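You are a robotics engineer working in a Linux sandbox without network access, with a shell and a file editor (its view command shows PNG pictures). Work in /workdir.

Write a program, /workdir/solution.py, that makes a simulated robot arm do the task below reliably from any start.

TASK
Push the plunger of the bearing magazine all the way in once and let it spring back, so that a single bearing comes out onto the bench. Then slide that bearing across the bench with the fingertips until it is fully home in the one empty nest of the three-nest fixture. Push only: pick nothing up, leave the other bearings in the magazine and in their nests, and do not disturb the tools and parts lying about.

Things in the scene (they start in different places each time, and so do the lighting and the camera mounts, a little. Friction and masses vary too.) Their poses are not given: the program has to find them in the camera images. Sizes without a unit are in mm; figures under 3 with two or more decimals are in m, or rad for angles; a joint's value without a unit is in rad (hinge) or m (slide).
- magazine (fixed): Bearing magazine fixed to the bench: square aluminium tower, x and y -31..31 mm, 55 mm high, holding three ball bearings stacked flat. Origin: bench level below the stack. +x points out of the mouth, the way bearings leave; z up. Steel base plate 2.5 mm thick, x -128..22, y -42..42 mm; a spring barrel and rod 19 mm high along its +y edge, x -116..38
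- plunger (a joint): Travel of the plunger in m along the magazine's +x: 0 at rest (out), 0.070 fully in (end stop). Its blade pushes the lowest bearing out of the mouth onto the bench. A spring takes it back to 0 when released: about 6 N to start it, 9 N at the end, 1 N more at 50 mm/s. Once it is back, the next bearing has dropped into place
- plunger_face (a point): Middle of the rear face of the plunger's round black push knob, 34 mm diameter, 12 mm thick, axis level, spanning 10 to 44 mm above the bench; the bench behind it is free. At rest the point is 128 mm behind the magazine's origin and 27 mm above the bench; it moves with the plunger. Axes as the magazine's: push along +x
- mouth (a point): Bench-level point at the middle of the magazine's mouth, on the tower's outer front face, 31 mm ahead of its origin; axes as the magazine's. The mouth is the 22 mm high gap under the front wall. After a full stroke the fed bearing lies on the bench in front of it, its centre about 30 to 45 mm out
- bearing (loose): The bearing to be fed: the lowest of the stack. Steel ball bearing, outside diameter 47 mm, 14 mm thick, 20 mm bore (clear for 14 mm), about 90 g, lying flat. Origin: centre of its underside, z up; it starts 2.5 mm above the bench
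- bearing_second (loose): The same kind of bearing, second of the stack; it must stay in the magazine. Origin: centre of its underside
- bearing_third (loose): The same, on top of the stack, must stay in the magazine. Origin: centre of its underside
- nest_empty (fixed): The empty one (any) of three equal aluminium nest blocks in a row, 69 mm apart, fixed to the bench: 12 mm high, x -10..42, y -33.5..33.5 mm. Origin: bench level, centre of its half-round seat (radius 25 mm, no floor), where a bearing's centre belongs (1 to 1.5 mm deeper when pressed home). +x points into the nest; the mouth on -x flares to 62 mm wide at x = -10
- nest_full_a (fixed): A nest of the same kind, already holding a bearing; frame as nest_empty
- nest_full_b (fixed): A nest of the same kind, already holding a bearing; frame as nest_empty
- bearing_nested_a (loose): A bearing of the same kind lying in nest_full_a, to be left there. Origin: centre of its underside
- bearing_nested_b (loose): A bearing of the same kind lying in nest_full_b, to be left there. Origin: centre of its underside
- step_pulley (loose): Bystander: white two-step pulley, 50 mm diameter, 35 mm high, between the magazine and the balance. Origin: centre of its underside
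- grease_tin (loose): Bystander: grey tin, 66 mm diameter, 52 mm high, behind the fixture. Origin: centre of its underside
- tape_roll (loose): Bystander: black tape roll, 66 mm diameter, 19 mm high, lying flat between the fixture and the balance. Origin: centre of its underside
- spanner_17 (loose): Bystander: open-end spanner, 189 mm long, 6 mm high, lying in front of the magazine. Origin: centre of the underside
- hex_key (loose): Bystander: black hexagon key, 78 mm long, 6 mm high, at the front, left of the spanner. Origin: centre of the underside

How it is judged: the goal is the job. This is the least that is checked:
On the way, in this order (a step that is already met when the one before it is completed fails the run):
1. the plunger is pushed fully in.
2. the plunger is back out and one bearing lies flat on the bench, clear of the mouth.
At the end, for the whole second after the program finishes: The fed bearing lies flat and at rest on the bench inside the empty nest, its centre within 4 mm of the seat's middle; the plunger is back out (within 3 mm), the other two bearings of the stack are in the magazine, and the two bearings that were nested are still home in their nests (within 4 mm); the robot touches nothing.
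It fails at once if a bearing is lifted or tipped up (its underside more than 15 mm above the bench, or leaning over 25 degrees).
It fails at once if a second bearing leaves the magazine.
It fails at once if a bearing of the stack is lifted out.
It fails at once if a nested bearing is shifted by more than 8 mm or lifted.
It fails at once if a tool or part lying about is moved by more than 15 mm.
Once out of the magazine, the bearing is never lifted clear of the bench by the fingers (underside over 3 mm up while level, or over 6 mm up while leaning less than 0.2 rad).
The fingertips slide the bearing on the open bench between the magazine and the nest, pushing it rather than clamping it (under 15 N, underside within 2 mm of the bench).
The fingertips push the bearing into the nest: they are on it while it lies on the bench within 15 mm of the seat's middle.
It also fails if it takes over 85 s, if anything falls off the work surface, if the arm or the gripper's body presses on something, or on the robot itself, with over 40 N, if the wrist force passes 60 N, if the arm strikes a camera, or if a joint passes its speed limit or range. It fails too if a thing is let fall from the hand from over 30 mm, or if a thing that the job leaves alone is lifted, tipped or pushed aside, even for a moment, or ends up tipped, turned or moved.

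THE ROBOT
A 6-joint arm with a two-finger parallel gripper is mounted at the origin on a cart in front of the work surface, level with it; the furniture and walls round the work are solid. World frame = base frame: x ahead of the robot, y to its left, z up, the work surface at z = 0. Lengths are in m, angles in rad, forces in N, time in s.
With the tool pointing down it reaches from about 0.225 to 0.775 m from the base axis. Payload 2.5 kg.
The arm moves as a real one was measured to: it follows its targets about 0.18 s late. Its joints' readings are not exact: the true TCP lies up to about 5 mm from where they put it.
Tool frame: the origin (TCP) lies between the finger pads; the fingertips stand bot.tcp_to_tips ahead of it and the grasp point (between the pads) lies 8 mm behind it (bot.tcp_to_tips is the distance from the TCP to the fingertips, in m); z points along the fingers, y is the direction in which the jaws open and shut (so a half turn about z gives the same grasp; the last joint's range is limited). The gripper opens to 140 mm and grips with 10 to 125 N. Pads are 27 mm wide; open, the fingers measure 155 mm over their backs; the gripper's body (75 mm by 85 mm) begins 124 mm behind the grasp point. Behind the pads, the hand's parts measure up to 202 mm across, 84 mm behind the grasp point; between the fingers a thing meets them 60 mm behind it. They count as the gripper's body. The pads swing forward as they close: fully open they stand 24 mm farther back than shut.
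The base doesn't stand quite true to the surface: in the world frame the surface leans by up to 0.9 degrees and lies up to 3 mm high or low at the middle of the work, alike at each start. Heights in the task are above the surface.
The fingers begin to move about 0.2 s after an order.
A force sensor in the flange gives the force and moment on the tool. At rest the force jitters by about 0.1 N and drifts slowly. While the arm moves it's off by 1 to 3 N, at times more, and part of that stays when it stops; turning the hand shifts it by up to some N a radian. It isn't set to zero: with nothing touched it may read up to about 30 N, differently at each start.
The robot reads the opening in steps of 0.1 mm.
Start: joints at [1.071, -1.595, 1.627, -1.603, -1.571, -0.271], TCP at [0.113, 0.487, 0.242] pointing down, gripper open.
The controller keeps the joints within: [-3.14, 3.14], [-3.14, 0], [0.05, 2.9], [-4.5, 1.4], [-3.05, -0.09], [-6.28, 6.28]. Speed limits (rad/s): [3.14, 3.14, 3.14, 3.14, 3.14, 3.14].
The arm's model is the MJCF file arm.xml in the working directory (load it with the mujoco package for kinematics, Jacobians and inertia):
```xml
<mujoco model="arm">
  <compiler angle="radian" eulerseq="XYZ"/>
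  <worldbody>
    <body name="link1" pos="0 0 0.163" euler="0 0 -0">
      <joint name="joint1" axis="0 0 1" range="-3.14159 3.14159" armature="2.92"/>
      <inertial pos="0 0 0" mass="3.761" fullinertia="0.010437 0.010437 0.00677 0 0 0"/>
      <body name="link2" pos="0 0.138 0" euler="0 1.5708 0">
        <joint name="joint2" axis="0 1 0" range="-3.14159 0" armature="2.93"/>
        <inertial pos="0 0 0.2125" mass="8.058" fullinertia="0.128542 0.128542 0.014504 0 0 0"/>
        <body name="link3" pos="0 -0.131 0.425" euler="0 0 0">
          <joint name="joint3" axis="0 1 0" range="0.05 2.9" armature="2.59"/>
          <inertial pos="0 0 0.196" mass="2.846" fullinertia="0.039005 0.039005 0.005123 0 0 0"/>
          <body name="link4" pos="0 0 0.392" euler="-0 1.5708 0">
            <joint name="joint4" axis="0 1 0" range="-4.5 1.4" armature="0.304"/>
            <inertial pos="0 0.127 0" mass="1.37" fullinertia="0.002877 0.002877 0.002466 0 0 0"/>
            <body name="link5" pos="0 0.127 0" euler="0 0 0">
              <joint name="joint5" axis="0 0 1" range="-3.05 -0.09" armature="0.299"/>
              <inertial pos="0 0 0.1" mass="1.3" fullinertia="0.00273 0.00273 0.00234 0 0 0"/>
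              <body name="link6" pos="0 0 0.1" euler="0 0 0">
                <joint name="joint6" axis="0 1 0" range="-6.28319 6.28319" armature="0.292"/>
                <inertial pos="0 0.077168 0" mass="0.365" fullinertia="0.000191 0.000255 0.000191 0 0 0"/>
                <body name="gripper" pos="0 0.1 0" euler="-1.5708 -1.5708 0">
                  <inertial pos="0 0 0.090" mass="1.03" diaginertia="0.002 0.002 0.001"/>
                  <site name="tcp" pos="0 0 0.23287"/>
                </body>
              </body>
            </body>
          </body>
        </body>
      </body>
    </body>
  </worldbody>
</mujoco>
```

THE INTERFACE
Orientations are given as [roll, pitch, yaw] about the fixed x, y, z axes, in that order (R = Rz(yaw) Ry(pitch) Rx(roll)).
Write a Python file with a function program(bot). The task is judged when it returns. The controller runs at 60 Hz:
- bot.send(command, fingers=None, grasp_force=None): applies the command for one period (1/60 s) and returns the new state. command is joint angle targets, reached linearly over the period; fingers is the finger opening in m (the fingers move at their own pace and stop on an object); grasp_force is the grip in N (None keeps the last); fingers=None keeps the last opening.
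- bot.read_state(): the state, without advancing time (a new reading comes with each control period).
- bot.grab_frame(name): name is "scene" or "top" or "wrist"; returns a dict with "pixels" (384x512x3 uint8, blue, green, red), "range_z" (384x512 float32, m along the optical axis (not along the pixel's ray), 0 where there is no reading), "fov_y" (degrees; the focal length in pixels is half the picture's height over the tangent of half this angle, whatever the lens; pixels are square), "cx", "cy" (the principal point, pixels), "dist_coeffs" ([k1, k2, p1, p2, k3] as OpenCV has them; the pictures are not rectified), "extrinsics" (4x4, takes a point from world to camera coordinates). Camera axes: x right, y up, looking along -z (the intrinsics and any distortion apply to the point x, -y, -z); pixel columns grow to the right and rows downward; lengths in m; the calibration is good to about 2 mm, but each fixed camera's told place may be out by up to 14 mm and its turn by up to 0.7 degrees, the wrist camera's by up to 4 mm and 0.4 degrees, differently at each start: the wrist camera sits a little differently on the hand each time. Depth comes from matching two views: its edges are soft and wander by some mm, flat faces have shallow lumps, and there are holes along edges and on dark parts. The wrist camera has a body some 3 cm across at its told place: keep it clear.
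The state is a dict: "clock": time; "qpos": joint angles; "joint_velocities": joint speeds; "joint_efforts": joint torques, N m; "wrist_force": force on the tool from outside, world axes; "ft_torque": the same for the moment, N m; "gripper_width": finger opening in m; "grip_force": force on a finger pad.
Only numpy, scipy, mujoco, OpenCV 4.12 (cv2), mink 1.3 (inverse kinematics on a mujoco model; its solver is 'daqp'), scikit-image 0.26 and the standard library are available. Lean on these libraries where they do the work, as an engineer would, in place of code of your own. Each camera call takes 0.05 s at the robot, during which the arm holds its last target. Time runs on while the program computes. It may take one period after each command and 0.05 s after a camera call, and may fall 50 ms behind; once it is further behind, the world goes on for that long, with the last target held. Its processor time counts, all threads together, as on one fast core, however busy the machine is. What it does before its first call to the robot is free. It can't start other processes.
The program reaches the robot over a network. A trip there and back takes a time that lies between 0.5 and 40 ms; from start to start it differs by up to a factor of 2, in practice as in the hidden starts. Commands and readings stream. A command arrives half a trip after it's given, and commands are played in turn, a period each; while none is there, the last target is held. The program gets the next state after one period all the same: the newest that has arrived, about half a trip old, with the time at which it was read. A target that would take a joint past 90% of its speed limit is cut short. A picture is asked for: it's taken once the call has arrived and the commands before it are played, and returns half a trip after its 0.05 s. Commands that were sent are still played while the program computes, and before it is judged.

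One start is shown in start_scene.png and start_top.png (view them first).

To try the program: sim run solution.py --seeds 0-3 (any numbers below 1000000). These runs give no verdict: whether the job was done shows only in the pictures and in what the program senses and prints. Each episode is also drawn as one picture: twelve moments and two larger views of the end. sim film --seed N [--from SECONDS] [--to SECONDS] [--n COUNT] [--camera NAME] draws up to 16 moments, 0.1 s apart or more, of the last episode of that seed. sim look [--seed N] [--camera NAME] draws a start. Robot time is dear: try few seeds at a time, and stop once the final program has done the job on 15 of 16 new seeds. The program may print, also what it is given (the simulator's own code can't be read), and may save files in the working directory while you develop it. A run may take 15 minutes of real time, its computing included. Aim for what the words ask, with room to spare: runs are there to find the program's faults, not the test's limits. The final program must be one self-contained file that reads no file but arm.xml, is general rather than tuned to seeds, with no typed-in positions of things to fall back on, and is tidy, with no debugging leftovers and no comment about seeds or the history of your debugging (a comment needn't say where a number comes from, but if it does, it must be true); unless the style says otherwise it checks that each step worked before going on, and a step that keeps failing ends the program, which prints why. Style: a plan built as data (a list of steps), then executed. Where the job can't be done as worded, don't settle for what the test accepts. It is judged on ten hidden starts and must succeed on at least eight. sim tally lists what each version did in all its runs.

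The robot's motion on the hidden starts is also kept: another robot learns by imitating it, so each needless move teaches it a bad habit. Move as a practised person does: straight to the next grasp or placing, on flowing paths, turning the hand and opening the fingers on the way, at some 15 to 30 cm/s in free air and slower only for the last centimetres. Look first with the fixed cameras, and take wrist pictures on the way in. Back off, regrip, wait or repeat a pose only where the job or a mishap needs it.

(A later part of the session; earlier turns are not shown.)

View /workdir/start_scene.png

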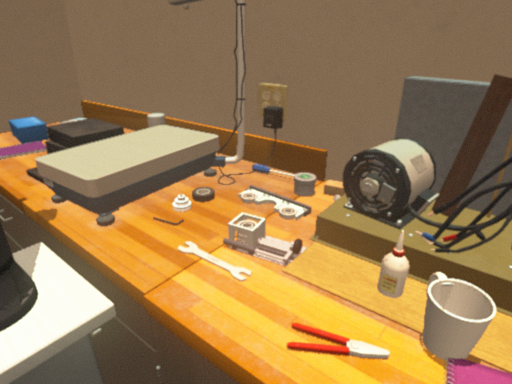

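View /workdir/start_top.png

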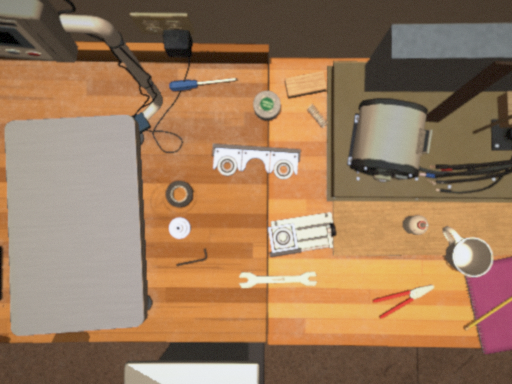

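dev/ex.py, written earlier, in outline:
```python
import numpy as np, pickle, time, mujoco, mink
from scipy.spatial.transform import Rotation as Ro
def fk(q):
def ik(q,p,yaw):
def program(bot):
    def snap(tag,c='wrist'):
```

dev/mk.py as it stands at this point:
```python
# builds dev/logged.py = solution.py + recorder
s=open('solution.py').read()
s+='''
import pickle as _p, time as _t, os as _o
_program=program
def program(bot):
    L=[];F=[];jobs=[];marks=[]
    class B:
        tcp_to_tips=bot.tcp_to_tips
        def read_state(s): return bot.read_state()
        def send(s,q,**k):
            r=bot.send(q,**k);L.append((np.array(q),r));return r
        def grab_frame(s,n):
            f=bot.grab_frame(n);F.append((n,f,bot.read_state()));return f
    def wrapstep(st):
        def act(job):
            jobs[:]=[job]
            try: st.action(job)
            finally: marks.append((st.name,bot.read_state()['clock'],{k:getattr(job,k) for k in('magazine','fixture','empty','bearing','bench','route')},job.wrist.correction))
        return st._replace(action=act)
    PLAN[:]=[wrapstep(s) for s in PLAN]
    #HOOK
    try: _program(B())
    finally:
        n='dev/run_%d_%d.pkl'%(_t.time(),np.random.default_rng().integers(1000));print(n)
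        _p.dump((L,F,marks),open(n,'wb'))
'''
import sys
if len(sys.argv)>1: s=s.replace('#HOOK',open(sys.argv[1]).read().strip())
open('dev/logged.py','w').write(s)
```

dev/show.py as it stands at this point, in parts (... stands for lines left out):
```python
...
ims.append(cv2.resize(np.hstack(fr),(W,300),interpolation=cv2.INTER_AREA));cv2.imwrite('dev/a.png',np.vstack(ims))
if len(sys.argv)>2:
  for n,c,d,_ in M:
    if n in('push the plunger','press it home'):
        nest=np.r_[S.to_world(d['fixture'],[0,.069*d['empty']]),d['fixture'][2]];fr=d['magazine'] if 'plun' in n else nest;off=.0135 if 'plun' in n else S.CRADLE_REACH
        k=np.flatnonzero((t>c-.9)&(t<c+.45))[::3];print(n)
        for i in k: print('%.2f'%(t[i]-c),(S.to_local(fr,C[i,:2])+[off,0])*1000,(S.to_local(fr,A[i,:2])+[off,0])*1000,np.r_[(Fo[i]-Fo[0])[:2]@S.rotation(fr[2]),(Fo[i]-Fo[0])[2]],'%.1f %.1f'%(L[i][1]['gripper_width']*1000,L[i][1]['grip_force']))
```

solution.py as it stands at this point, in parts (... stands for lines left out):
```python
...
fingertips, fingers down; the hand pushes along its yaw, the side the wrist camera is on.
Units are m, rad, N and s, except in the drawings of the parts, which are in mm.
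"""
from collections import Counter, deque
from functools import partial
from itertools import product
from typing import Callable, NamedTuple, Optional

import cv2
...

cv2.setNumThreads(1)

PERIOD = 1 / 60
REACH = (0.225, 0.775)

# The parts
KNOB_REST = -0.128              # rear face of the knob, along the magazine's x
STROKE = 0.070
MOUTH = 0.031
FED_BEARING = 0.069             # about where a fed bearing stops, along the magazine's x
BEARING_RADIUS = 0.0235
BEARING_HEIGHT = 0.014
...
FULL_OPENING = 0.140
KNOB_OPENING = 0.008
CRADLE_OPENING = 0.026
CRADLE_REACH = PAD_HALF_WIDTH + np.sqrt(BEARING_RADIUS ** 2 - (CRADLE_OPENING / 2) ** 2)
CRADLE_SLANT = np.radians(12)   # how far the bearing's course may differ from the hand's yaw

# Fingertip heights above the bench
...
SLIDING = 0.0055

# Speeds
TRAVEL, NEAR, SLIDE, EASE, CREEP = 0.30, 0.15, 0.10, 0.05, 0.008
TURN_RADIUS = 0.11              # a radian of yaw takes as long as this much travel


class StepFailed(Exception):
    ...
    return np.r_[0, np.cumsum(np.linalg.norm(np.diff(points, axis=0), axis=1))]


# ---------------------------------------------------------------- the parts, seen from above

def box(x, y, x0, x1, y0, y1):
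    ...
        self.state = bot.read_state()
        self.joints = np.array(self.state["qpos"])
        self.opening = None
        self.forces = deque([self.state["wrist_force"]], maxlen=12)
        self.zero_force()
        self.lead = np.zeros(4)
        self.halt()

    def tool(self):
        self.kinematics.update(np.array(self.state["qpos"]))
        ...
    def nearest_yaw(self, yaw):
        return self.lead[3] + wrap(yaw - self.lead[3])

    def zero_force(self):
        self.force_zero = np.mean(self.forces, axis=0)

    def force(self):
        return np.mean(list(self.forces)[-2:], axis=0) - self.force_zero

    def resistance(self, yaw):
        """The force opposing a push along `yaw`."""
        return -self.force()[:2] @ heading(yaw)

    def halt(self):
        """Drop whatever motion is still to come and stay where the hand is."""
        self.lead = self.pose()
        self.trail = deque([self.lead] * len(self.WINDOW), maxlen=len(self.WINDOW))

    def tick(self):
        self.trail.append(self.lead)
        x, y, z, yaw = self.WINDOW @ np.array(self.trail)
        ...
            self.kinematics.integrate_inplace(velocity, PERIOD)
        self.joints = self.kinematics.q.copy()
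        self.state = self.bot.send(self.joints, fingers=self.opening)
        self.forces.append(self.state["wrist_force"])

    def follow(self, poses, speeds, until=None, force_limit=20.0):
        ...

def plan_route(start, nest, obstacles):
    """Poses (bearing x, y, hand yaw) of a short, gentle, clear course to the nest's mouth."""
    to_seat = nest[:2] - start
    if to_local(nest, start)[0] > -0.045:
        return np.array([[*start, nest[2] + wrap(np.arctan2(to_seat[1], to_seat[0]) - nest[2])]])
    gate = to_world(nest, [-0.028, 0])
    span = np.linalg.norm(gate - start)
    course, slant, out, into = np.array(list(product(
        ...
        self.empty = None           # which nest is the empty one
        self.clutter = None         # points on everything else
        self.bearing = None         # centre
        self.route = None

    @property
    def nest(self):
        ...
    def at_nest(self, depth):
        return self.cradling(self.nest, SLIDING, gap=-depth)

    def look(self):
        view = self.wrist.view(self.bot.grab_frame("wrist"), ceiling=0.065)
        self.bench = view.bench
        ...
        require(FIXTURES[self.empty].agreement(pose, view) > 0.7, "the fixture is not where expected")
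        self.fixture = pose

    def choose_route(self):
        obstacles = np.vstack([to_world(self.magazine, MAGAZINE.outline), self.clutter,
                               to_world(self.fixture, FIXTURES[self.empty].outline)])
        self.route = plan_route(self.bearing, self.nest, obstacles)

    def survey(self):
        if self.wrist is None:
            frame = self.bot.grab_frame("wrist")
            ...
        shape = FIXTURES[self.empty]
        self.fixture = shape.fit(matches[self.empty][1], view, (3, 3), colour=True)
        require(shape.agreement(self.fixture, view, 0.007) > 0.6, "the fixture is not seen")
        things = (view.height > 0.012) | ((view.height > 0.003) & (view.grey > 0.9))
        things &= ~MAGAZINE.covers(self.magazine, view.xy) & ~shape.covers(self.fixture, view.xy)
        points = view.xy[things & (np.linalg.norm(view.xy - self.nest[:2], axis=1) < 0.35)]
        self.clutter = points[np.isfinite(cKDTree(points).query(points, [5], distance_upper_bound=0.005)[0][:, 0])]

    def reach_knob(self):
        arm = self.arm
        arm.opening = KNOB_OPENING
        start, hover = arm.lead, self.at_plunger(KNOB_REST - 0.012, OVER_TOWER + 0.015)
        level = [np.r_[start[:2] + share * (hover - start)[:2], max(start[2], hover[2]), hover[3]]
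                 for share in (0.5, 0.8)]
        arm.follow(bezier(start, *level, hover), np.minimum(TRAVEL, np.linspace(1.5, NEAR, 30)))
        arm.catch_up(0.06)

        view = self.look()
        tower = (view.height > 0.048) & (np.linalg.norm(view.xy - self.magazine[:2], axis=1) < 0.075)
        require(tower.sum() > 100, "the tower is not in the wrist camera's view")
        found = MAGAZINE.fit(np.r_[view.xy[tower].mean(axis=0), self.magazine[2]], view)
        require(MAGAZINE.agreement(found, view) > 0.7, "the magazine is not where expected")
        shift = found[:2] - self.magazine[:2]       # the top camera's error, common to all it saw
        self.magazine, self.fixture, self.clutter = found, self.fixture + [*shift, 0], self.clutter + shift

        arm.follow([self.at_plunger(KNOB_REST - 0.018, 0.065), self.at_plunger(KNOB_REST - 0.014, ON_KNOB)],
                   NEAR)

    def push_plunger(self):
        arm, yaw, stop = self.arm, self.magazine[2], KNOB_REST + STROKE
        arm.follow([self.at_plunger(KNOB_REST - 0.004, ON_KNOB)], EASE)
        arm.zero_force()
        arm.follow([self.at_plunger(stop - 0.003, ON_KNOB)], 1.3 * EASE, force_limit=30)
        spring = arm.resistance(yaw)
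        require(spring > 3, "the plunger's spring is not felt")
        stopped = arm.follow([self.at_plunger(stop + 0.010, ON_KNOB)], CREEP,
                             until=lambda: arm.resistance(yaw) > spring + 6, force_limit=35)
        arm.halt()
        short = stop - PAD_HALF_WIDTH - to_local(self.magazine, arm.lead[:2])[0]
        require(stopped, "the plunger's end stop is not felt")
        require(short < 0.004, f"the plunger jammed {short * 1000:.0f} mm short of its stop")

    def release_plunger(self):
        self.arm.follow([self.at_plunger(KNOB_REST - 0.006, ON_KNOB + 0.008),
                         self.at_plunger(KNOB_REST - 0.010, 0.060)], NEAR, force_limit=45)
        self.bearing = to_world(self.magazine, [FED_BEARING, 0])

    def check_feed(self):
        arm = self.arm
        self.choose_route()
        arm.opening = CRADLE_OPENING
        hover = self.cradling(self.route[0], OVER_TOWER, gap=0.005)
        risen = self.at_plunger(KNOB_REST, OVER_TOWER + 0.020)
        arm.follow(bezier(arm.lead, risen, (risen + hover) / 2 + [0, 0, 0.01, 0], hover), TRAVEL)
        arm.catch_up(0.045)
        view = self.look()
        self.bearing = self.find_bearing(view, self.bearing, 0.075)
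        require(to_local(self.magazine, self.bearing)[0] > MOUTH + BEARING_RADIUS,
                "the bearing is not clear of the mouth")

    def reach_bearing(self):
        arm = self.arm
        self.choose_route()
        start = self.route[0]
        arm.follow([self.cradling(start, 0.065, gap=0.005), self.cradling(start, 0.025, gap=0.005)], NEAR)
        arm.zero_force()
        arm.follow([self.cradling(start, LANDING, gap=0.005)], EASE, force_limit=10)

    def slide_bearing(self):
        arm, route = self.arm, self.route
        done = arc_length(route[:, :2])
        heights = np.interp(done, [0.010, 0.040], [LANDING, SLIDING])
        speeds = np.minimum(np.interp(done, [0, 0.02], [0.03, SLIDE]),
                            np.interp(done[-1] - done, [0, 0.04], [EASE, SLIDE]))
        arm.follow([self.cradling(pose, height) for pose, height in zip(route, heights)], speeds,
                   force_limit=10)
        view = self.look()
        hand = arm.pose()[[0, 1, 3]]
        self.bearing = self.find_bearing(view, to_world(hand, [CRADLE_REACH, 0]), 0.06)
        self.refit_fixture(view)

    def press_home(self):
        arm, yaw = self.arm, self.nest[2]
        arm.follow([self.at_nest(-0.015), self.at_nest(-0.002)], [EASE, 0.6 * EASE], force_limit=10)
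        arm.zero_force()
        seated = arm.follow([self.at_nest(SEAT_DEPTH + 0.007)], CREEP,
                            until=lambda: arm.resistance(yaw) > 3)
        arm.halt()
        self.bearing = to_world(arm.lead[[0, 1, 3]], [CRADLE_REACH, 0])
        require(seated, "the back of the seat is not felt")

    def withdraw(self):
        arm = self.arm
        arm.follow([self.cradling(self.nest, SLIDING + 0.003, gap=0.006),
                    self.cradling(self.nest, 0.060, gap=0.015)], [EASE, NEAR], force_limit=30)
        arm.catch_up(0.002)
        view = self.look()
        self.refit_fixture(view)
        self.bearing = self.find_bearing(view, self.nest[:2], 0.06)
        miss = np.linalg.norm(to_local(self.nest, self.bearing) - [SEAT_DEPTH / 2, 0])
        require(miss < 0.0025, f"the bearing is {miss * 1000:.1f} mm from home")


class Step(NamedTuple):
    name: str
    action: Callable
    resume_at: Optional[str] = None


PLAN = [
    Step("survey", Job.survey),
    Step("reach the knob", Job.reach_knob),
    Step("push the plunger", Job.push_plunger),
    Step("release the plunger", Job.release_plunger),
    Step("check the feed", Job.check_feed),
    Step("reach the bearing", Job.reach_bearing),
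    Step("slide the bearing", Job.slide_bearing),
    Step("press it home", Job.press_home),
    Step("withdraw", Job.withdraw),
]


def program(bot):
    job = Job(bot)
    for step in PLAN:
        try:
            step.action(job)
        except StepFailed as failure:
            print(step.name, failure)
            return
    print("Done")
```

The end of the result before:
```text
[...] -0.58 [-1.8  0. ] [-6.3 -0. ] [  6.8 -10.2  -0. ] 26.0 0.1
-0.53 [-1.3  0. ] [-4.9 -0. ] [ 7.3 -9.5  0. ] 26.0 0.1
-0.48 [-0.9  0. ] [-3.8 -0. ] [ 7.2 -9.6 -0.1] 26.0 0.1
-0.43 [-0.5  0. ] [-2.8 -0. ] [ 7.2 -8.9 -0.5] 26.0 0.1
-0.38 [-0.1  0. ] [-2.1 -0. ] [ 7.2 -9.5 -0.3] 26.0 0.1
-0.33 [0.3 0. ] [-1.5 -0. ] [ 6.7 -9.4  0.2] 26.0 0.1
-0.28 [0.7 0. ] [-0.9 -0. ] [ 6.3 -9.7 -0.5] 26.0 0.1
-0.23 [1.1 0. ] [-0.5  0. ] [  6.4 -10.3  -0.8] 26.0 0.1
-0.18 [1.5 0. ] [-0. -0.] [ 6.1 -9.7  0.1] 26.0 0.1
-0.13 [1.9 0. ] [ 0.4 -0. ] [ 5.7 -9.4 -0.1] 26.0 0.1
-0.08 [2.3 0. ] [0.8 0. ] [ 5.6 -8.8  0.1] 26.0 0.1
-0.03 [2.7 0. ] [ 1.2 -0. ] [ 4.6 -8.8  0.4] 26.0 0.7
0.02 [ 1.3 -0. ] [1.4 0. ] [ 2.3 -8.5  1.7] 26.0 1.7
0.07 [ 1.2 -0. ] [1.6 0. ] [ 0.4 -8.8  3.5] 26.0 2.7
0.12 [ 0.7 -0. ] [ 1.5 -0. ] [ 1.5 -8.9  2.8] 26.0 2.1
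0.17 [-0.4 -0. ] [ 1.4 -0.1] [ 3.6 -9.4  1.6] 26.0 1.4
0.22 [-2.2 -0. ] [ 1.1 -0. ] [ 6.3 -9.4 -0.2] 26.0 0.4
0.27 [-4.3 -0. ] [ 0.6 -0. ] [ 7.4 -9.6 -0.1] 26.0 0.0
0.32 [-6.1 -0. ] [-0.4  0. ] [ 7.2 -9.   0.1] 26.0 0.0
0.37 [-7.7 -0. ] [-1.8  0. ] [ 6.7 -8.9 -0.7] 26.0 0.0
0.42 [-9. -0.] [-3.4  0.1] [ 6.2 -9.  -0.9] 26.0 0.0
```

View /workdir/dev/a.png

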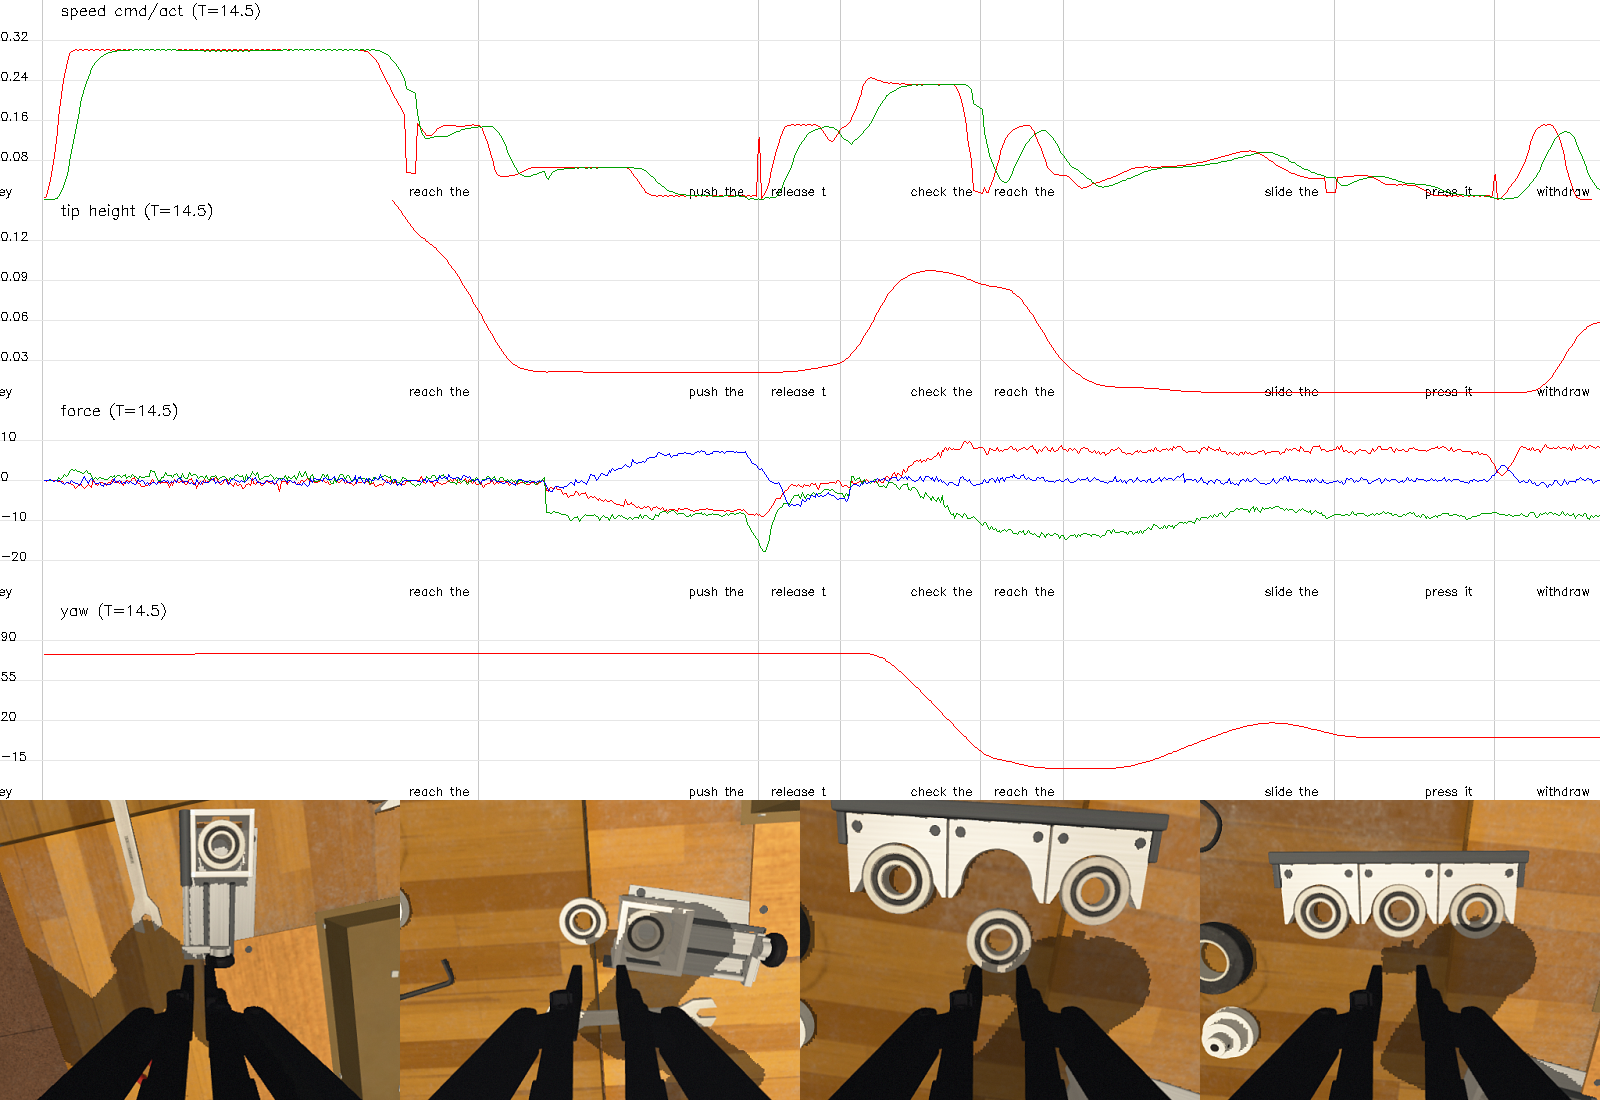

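```bash
cd /workdir; python - <<'E'
s=open('solution.py').read()
def rep(a,b):
    global s
    assert s.count(a)==1,a
    s=s.replace(a,b)
rep("Callable, NamedTuple, Optional","Callable, NamedTuple")
rep("import Counter, deque","import deque")
rep("STROKE = 0.070\n","KNOB_THICKNESS = 0.012\nSTROKE = 0.070\nPLATE_THICKNESS = 0.0025\n")
rep("FED_BEARING = 0.069 ","FED_BEARING = 0.066 ")
rep("TURN_RADIUS = 0.11              # a radian of yaw takes as long as this much travel\n","TURN_RADIUS = 0.13              # a radian of yaw takes as long as this much travel\n\nTRIES = 3\n")
rep("PERIOD = 1 / 60\nREACH = (0.225, 0.775)","PERIOD = 1 / 60\nREACH = (0.225, 0.775)          # from the base axis, tool pointing down")
rep("CRADLE_REACH = PAD","# From the middle of the fingertips to the centre of a bearing cradled by their front edges\nCRADLE_REACH = PAD")
rep('''        self.forces = deque([self.state["wrist_force"]], maxlen=12)
        self.zero_force()
        self.lead = np.zeros(4)
        self.halt()
''','''        self.forces = deque(maxlen=12)      # in tool axes, as the sensor's offset turns with the hand
        self.record_force()
        self.zero_force()
        self.lead = np.zeros(4)
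        self.lead = self.pose()
        self.trail = deque([self.lead] * len(self.WINDOW), maxlen=len(self.WINDOW))
''')
rep('''    def zero_force(self):''','''    def record_force(self):
        self.forces.append(self.tool()[:3, :3].T @ self.state["wrist_force"])

    def zero_force(self):''')
rep('''    def resistance(self, yaw):
        """The force opposing a push along `yaw`."""
        return -self.force()[:2] @ heading(yaw)
''','''    def resistance(self):
        """The force opposing the hand's push."""
        return -self.force()[0]
''')
rep('''        self.lead = self.pose()
        self.trail = deque([self.lead] * len(self.WINDOW), maxlen=len(self.WINDOW))

    def tick''','''        self.trail.extend([self.WINDOW @ np.array(self.trail)] * len(self.WINDOW))
        self.lead = self.pose()

    def tick''')
rep('''        self.forces.append(self.state["wrist_force"])''','''        self.record_force()''')
rep('''    to_seat = nest[:2] - start
    if to_local(nest, start)[0] > -0.045:
        return np.array([[*start, nest[2] + wrap(np.arctan2(to_seat[1], to_seat[0]) - nest[2])]])
''','''    depth, aside = to_local(nest, start)
    if depth > -0.045:                  # already at the mouth: aim at the back of the seat
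        return np.array([[*start, nest[2] + np.arctan2(-aside, BEARING_RADIUS - depth)]])
''')
s=s[:s.index("        things = (view.height")]+'''        things = (view.height > 0.012) | ((view.height > 0.003) & (view.grey > 0.9))
        things &= ~MAGAZINE.covers(self.magazine, view.xy) & ~shape.covers(self.fixture, view.xy)
        points = view.xy[things & (np.linalg.norm(view.xy - self.nest[:2], axis=1) < 0.35)]
        neighbours = cKDTree(points).query_ball_point(points, 0.005, return_length=True)
        self.clutter = points[neighbours >= 5]

    def reach_knob(self):
        arm = self.arm
        arm.opening = KNOB_OPENING
        start, hover = arm.lead, self.at_plunger(KNOB_REST - 0.012, OVER_TOWER + 0.015)
        level = [np.r_[start[:2] + share * (hover - start)[:2], max(start[2], hover[2]), hover[3]]
                 for share in (0.5, 0.8)]
        curve = bezier(start, *level, hover)
        arm.follow(curve, slowing(curve, TRAVEL, NEAR, 0.10))
        arm.catch_up(0.06)

        view = self.look()
        tower = (view.height > 0.048) & (np.linalg.norm(view.xy - self.magazine[:2], axis=1) < 0.075)
        require(tower.sum() > 100, "the tower is not in the wrist camera's view")
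        found = MAGAZINE.fit(np.r_[view.xy[tower].mean(axis=0), self.magazine[2]], view)
        require(MAGAZINE.agreement(found, view) > 0.65, "the magazine is not where expected")
        shift = found[:2] - self.magazine[:2]       # the top camera's error, common to all it saw
        self.magazine, self.fixture, self.clutter = found, self.fixture + [*shift, 0], self.clutter + shift
        require(self.stack_count(view) == 3, "the magazine does not hold three bearings")

        arm.follow([self.at_plunger(KNOB_REST - 0.018, 0.065),
                    self.at_plunger(KNOB_REST - 0.014, ON_KNOB)], NEAR)

    def push_plunger(self):
        arm = self.arm
        arm.follow([self.at_plunger(KNOB_REST - 0.004, ON_KNOB)], EASE)
        arm.zero_force()
        arm.follow([self.at_plunger(KNOB_REST + STROKE - 0.003, ON_KNOB)], PUSH, force_limit=30)
        self.spring = arm.resistance()
        require(self.spring > 3, "the plunger's spring is not felt")

    def press_to_stop(self):
        arm, stop = self.arm, KNOB_REST + STROKE
        stopped = arm.follow([self.at_plunger(stop + 0.012, ON_KNOB)], CREEP,
                             until=lambda: arm.resistance() > self.spring + 6, force_limit=38)
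        arm.halt()
        short = stop - PAD_HALF_WIDTH - to_local(self.magazine, arm.lead[:2])[0]
        require(stopped, "the plunger's end stop is not felt")
        require(short < 0.003, f"the plunger jammed {short * 1000:.0f} mm short of its stop")

    def ease_off(self):
        """Unload the plunger without letting it far enough back for the stack to drop."""
        self.arm.follow([self.arm.lead - np.r_[0.005 * heading(self.magazine[2]), 0, 0]], EASE, force_limit=45)
        self.arm.catch_up(0.002)

    def release_plunger(self):
        self.arm.follow([self.at_plunger(KNOB_REST - 0.006, ON_KNOB + 0.008),
                         self.at_plunger(KNOB_REST - 0.010, 0.060)], NEAR, force_limit=45)

    def cross_tower(self):
        arm = self.arm
        self.bearing = to_world(self.magazine, [FED_BEARING, 0])
        arm.opening = CRADLE_OPENING
        hover = self.cradling(self.magazine[2] * np.array([0, 0, 1]) + [*self.bearing, -np.pi / 2 - CRADLE_SLANT],
                              OVER_TOWER - 0.005, gap=LANDING_GAP)
        risen = self.at_plunger(KNOB_REST, OVER_TOWER + 0.030)
        curve = bezier(arm.lead, risen, hover + [0, 0, 0.040, 0], hover)
        arm.follow(curve, slowing(curve, TRAVEL, NEAR, 0.06), force_limit=30)

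    def check_feed(self):
        view = self.look()
        along, across = to_local(self.magazine, view.xy).T
        knob = (view.height > 0.034) & (abs(across) < 0.012) & (along > KNOB_REST - 0.01) & (along < -0.042)
        require(knob.sum() > 10, "the plunger's knob is not seen")
        travel = np.percentile(along[knob], 90) - KNOB_THICKNESS - KNOB_REST
        require(travel < 0.004, f"the plunger is still {travel * 1000:.0f} mm in")
        require(self.stack_count(view) == 2, "the magazine does not hold two bearings")
        self.bearing = self.find_bearing(view, self.bearing, 0.075)
        require(to_local(self.magazine, self.bearing)[0] > MOUTH + BEARING_RADIUS,
                "the bearing is not clear of the mouth")

    def reach_bearing(self):
        arm = self.arm
        obstacles = np.vstack([to_world(self.magazine, MAGAZINE.outline), self.clutter,
                               to_world(self.fixture, FIXTURES[self.empty].outline)])
        self.route = plan_route(self.bearing, self.nest, obstacles)
        over, low, landed = (self.cradling(self.route[0], height, LANDING_GAP)
                             for height in (0.068, 0.025, LANDING))
        arm.follow([over, low], NEAR, force_limit=30)
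        arm.zero_force()
        arm.follow([landed], EASE, force_limit=12)

    def slide_bearing(self):
        arm, route = self.arm, self.route
        done = arc_length(route[:, :2])
        heights = np.interp(done, [0.010, 0.040], [LANDING, SLIDING])
        speeds = np.minimum(np.interp(done, [0, 0.02], [0.7 * EASE, SLIDE]), slowing(route, SLIDE, EASE, 0.04))
        arm.follow([self.cradling(pose, height) for pose, height in zip(route, heights)], speeds,
                   force_limit=12)
        arm.catch_up(0.025)
        view = self.look()
        self.bearing = self.find_bearing(view, self.cradle(), 0.06)
        require(np.linalg.norm(self.bearing - self.cradle()) < 0.012, "the bearing slipped off the fingers")
        self.refit_fixture(view)

    def press_home(self):
        arm = self.arm

        def depth():
            return to_local(self.nest, self.cradle())[0]

        def is_seated():
            return arm.resistance() > (3 if depth() > -0.001 else 7)

        lined_up = np.clip(depth(), -0.015, -0.002)
        arm.follow([self.at_nest(lined_up), self.at_nest(-0.002)], [EASE, 0.6 * EASE], force_limit=12)
        arm.zero_force()
        seated = arm.follow([self.at_nest(SEAT_DEPTH + 0.008)], CREEP, until=is_seated)
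        arm.halt()
        require(seated, "the back of the seat is not felt")
        require(depth() > -0.003, f"the bearing jammed {-depth() * 1000:.0f} mm short of the seat")

    def withdraw(self, height=0.060):
        """Draw the fingers back from what they were pushing, and up."""
        arm = self.arm
        xy, back, yaw = arm.lead[:2], -heading(arm.lead[3]), arm.lead[3]
        unloaded = arm.lead + np.r_[0.005 * back, 0.003, 0]
        arm.follow([unloaded, self.hand(xy + 0.008 * back, height, yaw)], [EASE, NEAR], force_limit=50)
        arm.catch_up(0.003)

    def check_home(self):
        view = self.look()
        self.bearing = self.find_bearing(view, self.nest[:2], 0.06)
        self.refit_fixture(view)
        miss = np.linalg.norm(to_local(self.nest, self.bearing) - [SEAT_DEPTH / 2, 0])
        require(miss < 0.002, f"the bearing is {miss * 1000:.1f} mm from home")

    def rise(self):
        self.withdraw(OVER_TOWER + 0.015)
        self.arm.zero_force()

    def back_out(self):
        """Stand still at the hover height, so that the next picture is a steady one."""
        self.arm.catch_up(0.002)

    def relocate_bearing(self):
        """Look for the bearing from here, or else from behind where it was last seen."""
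        try:
            self.bearing = self.find_bearing(self.look(), self.cradle(), 0.12)
        except StepFailed:
            self.arm.follow([self.cradling(np.r_[self.bearing, self.nest[2]], OVER_TOWER, gap=0.020)], NEAR)
            self.arm.catch_up(0.005)
            self.bearing = self.find_bearing(self.look(), self.bearing, 0.12)


# ---------------------------------------------------------------- the plan

class Step(NamedTuple):
    name: str
    action: Callable
    recovery: tuple = ()        # the actions that lead up to another try


REFIND = (Job.rise, Job.relocate_bearing)

PLAN = [
    Step("find the magazine and the fixture", Job.survey),
    Step("reach behind the knob", Job.reach_knob, (Job.rise,)),
    Step("push the plunger in", Job.push_plunger, (Job.release_plunger, Job.reach_knob)),
    Step("press it to its stop", Job.press_to_stop, (Job.ease_off,)),
    Step("let it spring back", Job.release_plunger),
    Step("cross over the tower", Job.cross_tower, (Job.rise,)),
    Step("check that one bearing was fed", Job.check_feed, (Job.inspect_magazine,)),
    Step("reach behind the bearing", Job.reach_bearing, REFIND),
    Step("slide it to the nest", Job.slide_bearing, (*REFIND, Job.reach_bearing)),
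    Step("press it home", Job.press_home, (*REFIND, Job.reach_bearing, Job.slide_bearing)),
    Step("withdraw", Job.withdraw),
    Step("check that it is home", Job.check_home,
         (Job.relocate_bearing, Job.reach_bearing, Job.slide_bearing, Job.press_home, Job.withdraw)),
]


def attempt(job, step):
    """Carry out a step, recovering between tries. Returns whether it worked."""
    for number in range(1, TRIES + 1):
        try:
            for action in (*(step.recovery if number > 1 else ()), step.action):
                action(job)
            return True
        except StepFailed as failure:
            job.arm.halt()
            print(f"Try {number} to {step.name} failed: {failure}.")
    return False


def program(bot):
    job = Job(bot)
    for step in PLAN:
        if not attempt(job, step):
            print(f"Giving up: could not {step.name}.")
            if step is not PLAN[0]:
                attempt(job, Step("move clear", Job.rise))
            return
    print("The fed bearing is home in the empty nest.")
'''
a=s.index("    def back_out");b=s.index("    def relocate_bearing")
s=s[:a]+'''    def inspect_magazine(self):
        """Stand back from the magazine's side, where the knob and the mouth are both in view."""
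        side = np.r_[to_world(self.magazine, [-0.020, 0.020]), self.magazine[2] - np.pi / 2]
        self.arm.follow([self.arm.lead + [0, 0, 0.030, 0], self.cradling(side, OVER_TOWER + 0.030)], NEAR,
                        force_limit=30)
        self.arm.catch_up(0.003)

'''+s[b:]
rep('''        hover = self.cradling(self.magazine[2] * np.array([0, 0, 1]) + [*self.bearing, -np.pi / 2 - CRADLE_SLANT],
                              OVER_TOWER - 0.005, gap=LANDING_GAP)
''','''        side = np.sign(to_local(self.magazine, self.nest[:2])[1])
        yaw = self.magazine[2] + side * (np.pi / 2 + CRADLE_SLANT / 2)
        hover = self.cradling(np.r_[self.bearing, yaw], OVER_TOWER, LANDING_GAP)
''')
rep("hover + [0, 0, 0.040, 0]","hover + [0, 0, 0.035, 0]")
a=s.index("    def choose_route");b=s.index("    def survey")
s=s[:a]+'''    def stack_count(self, view):
        radius = np.linalg.norm(view.xy - self.magazine[:2], axis=1)
        ring = (radius > 0.012) & (radius < 0.021)
        require(ring.sum() > 20, "the stack is not seen")
        return round((np.median(view.height[ring]) - PLATE_THICKNESS) / BEARING_HEIGHT)

'''+s[b:]
rep('''    def look(self):''','''    def cradle(self):
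        """Where the centre of a bearing cradled by the fingers is now."""
        return to_world(self.arm.pose()[[0, 1, 3]], [CRADLE_REACH, 0])

    def look(self):''')
rep("        self.route = None\n","        self.route = None           # planar poses of the bearing, with the hand's yaw\n        self.spring = None          # the plunger's force near the end of its stroke\n")
rep("TRAVEL, NEAR, SLIDE, EASE, CREEP = 0.30, 0.15, 0.10, 0.05, 0.008","TRAVEL, NEAR, SLIDE, PUSH, EASE, CREEP = 0.29, 0.15, 0.11, 0.065, 0.05, 0.008")
rep("CRADLE_SLANT = np","LANDING_GAP = 0.005             # the fingers come down this far short of cradling the bearing\nCRADLE_SLANT = np")
rep('''# ---------------------------------------------------------------- the parts, seen''','''def slowing(poses, fast, slow, distance):
    """A speed for each pose, falling from `fast` to `slow` over the last `distance`."""
    done = arc_length(poses[:, :2])
    return np.interp(done[-1] - done, [0, distance], [slow, fast])


# ---------------------------------------------------------------- the parts, seen''')
open('solution.py','w').write(s)
t=open('dev/show.py').read()
t=t.replace("if n in('push the plunger','press it home')","if n in('press it to its stop','press it home')").replace("'plun' in n","'stop' in n")
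open('dev/show.py','w').write(t)
E
cat > dev/sum.py <<'E'
import sys,pickle,glob,numpy as np,cv2
sys.path[:0]=['.','dev']
import solution as S
from ex import fk
np.set_printoptions(precision=1,suppress=True,linewidth=250,sign=' ')
rows=[]
for p in sorted(glob.glob('dev/run_*'))[-int(sys.argv[1]):]:
    L,F,M=pickle.load(open(p,'rb'));D={n:(c,d) for n,c,d,_ in M};names=[s.name for s in S.PLAN]
    t=np.array([s['clock'] for q,s in L]);TT=np.array([fk(s['qpos']) for q,s in L]);Ft=np.einsum('nji,nj->ni',TT[:,:3,:3],np.array([s['wrist_force'] for q,s in L]))
    W=[f for n,f,_ in F if n=='wrist'];cam=S.Camera(W[0],2);cam.correction=M[-1][3]
    nest=lambda d:np.r_[S.to_world(d['fixture'],[0,.069*d['empty']]),d['fixture'][2]]
    try:
      c=[D[n][0] for n in names];d=[D[n][1] for n in names];I=np.searchsorted(t,c).clip(0,len(t)-1)
      mag=d[1]['magazine'];v1=cam.view(W[1],.065);v2=cam.view(W[2],.065);al,ac=S.to_local(mag,v2.xy).T;kn=(v2.height>.034)&(abs(ac)<.012)&(al>-.138)&(al<-.042)
      m2=S.MAGAZINE.fit(mag,v2)
      # finger clearance to the magazine below tower height
      P=np.array([[x,y,.011] for x in np.linspace(-.0135,.0135,5) for y in(-.0205,.0205)]);k=np.arange(I[4]+25,I[9]);Q=np.einsum('nij,pj->npi',TT[k,:3,:3],P)+TT[k,None,:3,3];h=Q[...,2]-Q[...,:2]@d[6]['bench'][:2]-d[6]['bench'][2];l=S.to_local(mag,Q[...,:2])
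      bd=lambda x0,x1,y0,y1,z:np.sqrt(np.maximum(0,np.maximum(x0-l[...,0],l[...,0]-x1))**2+np.maximum(0,np.maximum(y0-l[...,1],l[...,1]-y1))**2+np.maximum(0,h-z)**2).min()
      Fs=np.array([np.convolve(Ft[:,i],np.ones(3)/3,'same') for i in range(3)]).T;z=Fs[I[7]-10:I[7]].mean(0);z2=Fs[I[9]-50:I[9]-35].mean(0)
      print(p[-7:-4],'n',len(M),'T%.1f'%t[-1],'e',d[0]['empty'],'top',(mag-d[0]['magazine'])[:2]*1000,'ag%.2f'%S.MAGAZINE.agreement(mag,v1),'m2',S.to_local(mag,m2[:2])*1000,'stop%.1f'%(S.to_local(mag,TT[I[3],:2,3])[0]*1000+13.5+58),'knob',kn.sum(),'%.1f'%(np.percentile(al[kn],90)*1000+116),'fed',S.to_local(mag,d[6]['bearing'])*1000,'clr%.1f'%(1000*min(bd(-.031,.031,-.031,.031,.055),bd(-.116,.038,.031,.042,.02))),'dnest',S.to_local(nest(d[7]),nest(d[8])[:2])*1000,'dz%.1f'%((d[8]['bench']-d[6]['bench'])@[*d[8]['bearing'],1]*1000),'Fsl%.1f'%np.linalg.norm(Fs[I[7]:I[8]]-z,axis=1).max(),'Fpr%.1f'%np.linalg.norm(Fs[I[9]-20:I[9]+20]-z2,axis=1).max(),'cr',(S.to_local(nest(d[9]),TT[I[9],:2,3])+[S.CRADLE_REACH,0])*1000,'end',S.to_local(nest(d[-1]),d[-1]['bearing'])*1000)
    except Exception as e: print(p,repr(e))
    fr=[f['pixels'] for f in W[1:4]+W[-1:]];fr+=[fr[0]*0]*(4-len(fr));rows.append(cv2.resize(np.hstack(fr),None,fx=.45,fy=.45,interpolation=cv2.INTER_AREA))
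if len(rows)%2: rows.append(rows[0]*0)
cv2.imwrite('dev/b.png',np.vstack([np.hstack(rows[i:i+2]) for i in range(0,len(rows),2)]))
E
python dev/mk.py; sim run dev/logged.py --seeds 1-4; python dev/sum.py 4; python dev/show.py >/dev/null
```

View /workdir/dev/a.png

View /workdir/dev/b.png

```text
seed 1: ran (16.27 s, 0.23 s of it while the program computed)
  peaks (forces smoothed over 0.04 s; joint_speed as a share of its limit): {'wrist_N': 23.25, 'joint_speed': 0.56}
  printed:
    The fed bearing is home in the empty nest.
    dev/run_1799215254_669.pkl
seed 2: ran (18.58 s, 0.25 s of it while the program computed)
  peaks (forces smoothed over 0.04 s; joint_speed as a share of its limit): {'wrist_N': 22.7, 'joint_speed': 0.59}
  printed:
    Try 1 to check that one bearing was fed failed: the plunger is still 5 mm in.
    Try 2 to check that one bearing was fed failed: the plunger is still 4 mm in.
    The fed bearing is home in the empty nest.
    dev/run_1799215266_292.pkl
seed 3: ran (16.12 s, 0.25 s of it while the program computed)
  peaks (forces smoothed over 0.04 s; joint_speed as a share of its limit): {'wrist_N': 21.35, 'joint_speed': 0.56}
  printed:
    The fed bearing is home in the empty nest.
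    dev/run_1799215253_530.pkl
seed 4: ran (17.37 s, 0.28 s of it while the program computed)
  peaks (forces smoothed over 0.04 s; joint_speed as a share of its limit): {'wrist_N': 20.48, 'joint_speed': 0.59}
  printed:
    Try 1 to check that one bearing was fed failed: the plunger is still 5 mm in.
    The fed bearing is home in the empty nest.
    dev/run_1799215259_837.pkl
seed 1 drawn, picture: /workdir/pics/film_12_1.png
seed 2 drawn, picture: /workdir/pics/film_12_2.png
seed 3 drawn, picture: /workdir/pics/film_12_3.png
seed 4 drawn, picture: /workdir/pics/film_12_4.png
4 run
530 n 12 T14.8 e 0 top [ 3.9  9.7] ag0.94 m2 [ 1.3  2.5] stop1.7 knob 163 3.9 fed [ 64.1   1.3] clr9.4 dnest [-0.7  0.2] dz0.4 Fsl2.1 Fpr9.8 cr [ 1.3  0.1] end [ 1.  -0.6]
669 n 12 T14.9 e 1 top [ 12.6 -20.9] ag0.95 m2 [ 1.2  2.4] stop2.0 knob 167 2.9 fed [ 63.9   1. ] clr11.1 dnest [-0.7  2.1] dz0.5 Fsl2.1 Fpr11.9 cr [ 2.  0.] end [ 1.1 -0.4]
837 n 13 T15.9 e -1 top [13.4 -8.9] ag0.92 m2 [ 1.5  2. ] stop2.0 knob 165 4.6 fed [63.5 -0.1] clr7.6 dnest [-0.3  2.7] dz0.0 Fsl2.7 Fpr9.5 cr [ 1.7 -0. ] end [ 1.2 -0.6]
292 n 14 T17.2 e -1 top [-7.3 -5. ] ag0.92 m2 [ 1.  2.] stop1.4 knob 131 4.9 fed [ 63.1   1.1] clr8.4 dnest [-0.3 -0.1] dz-0.1 Fsl2.7 Fpr9.3 cr [ 1.7 -0. ] end [ 1.2 -0.1]
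```

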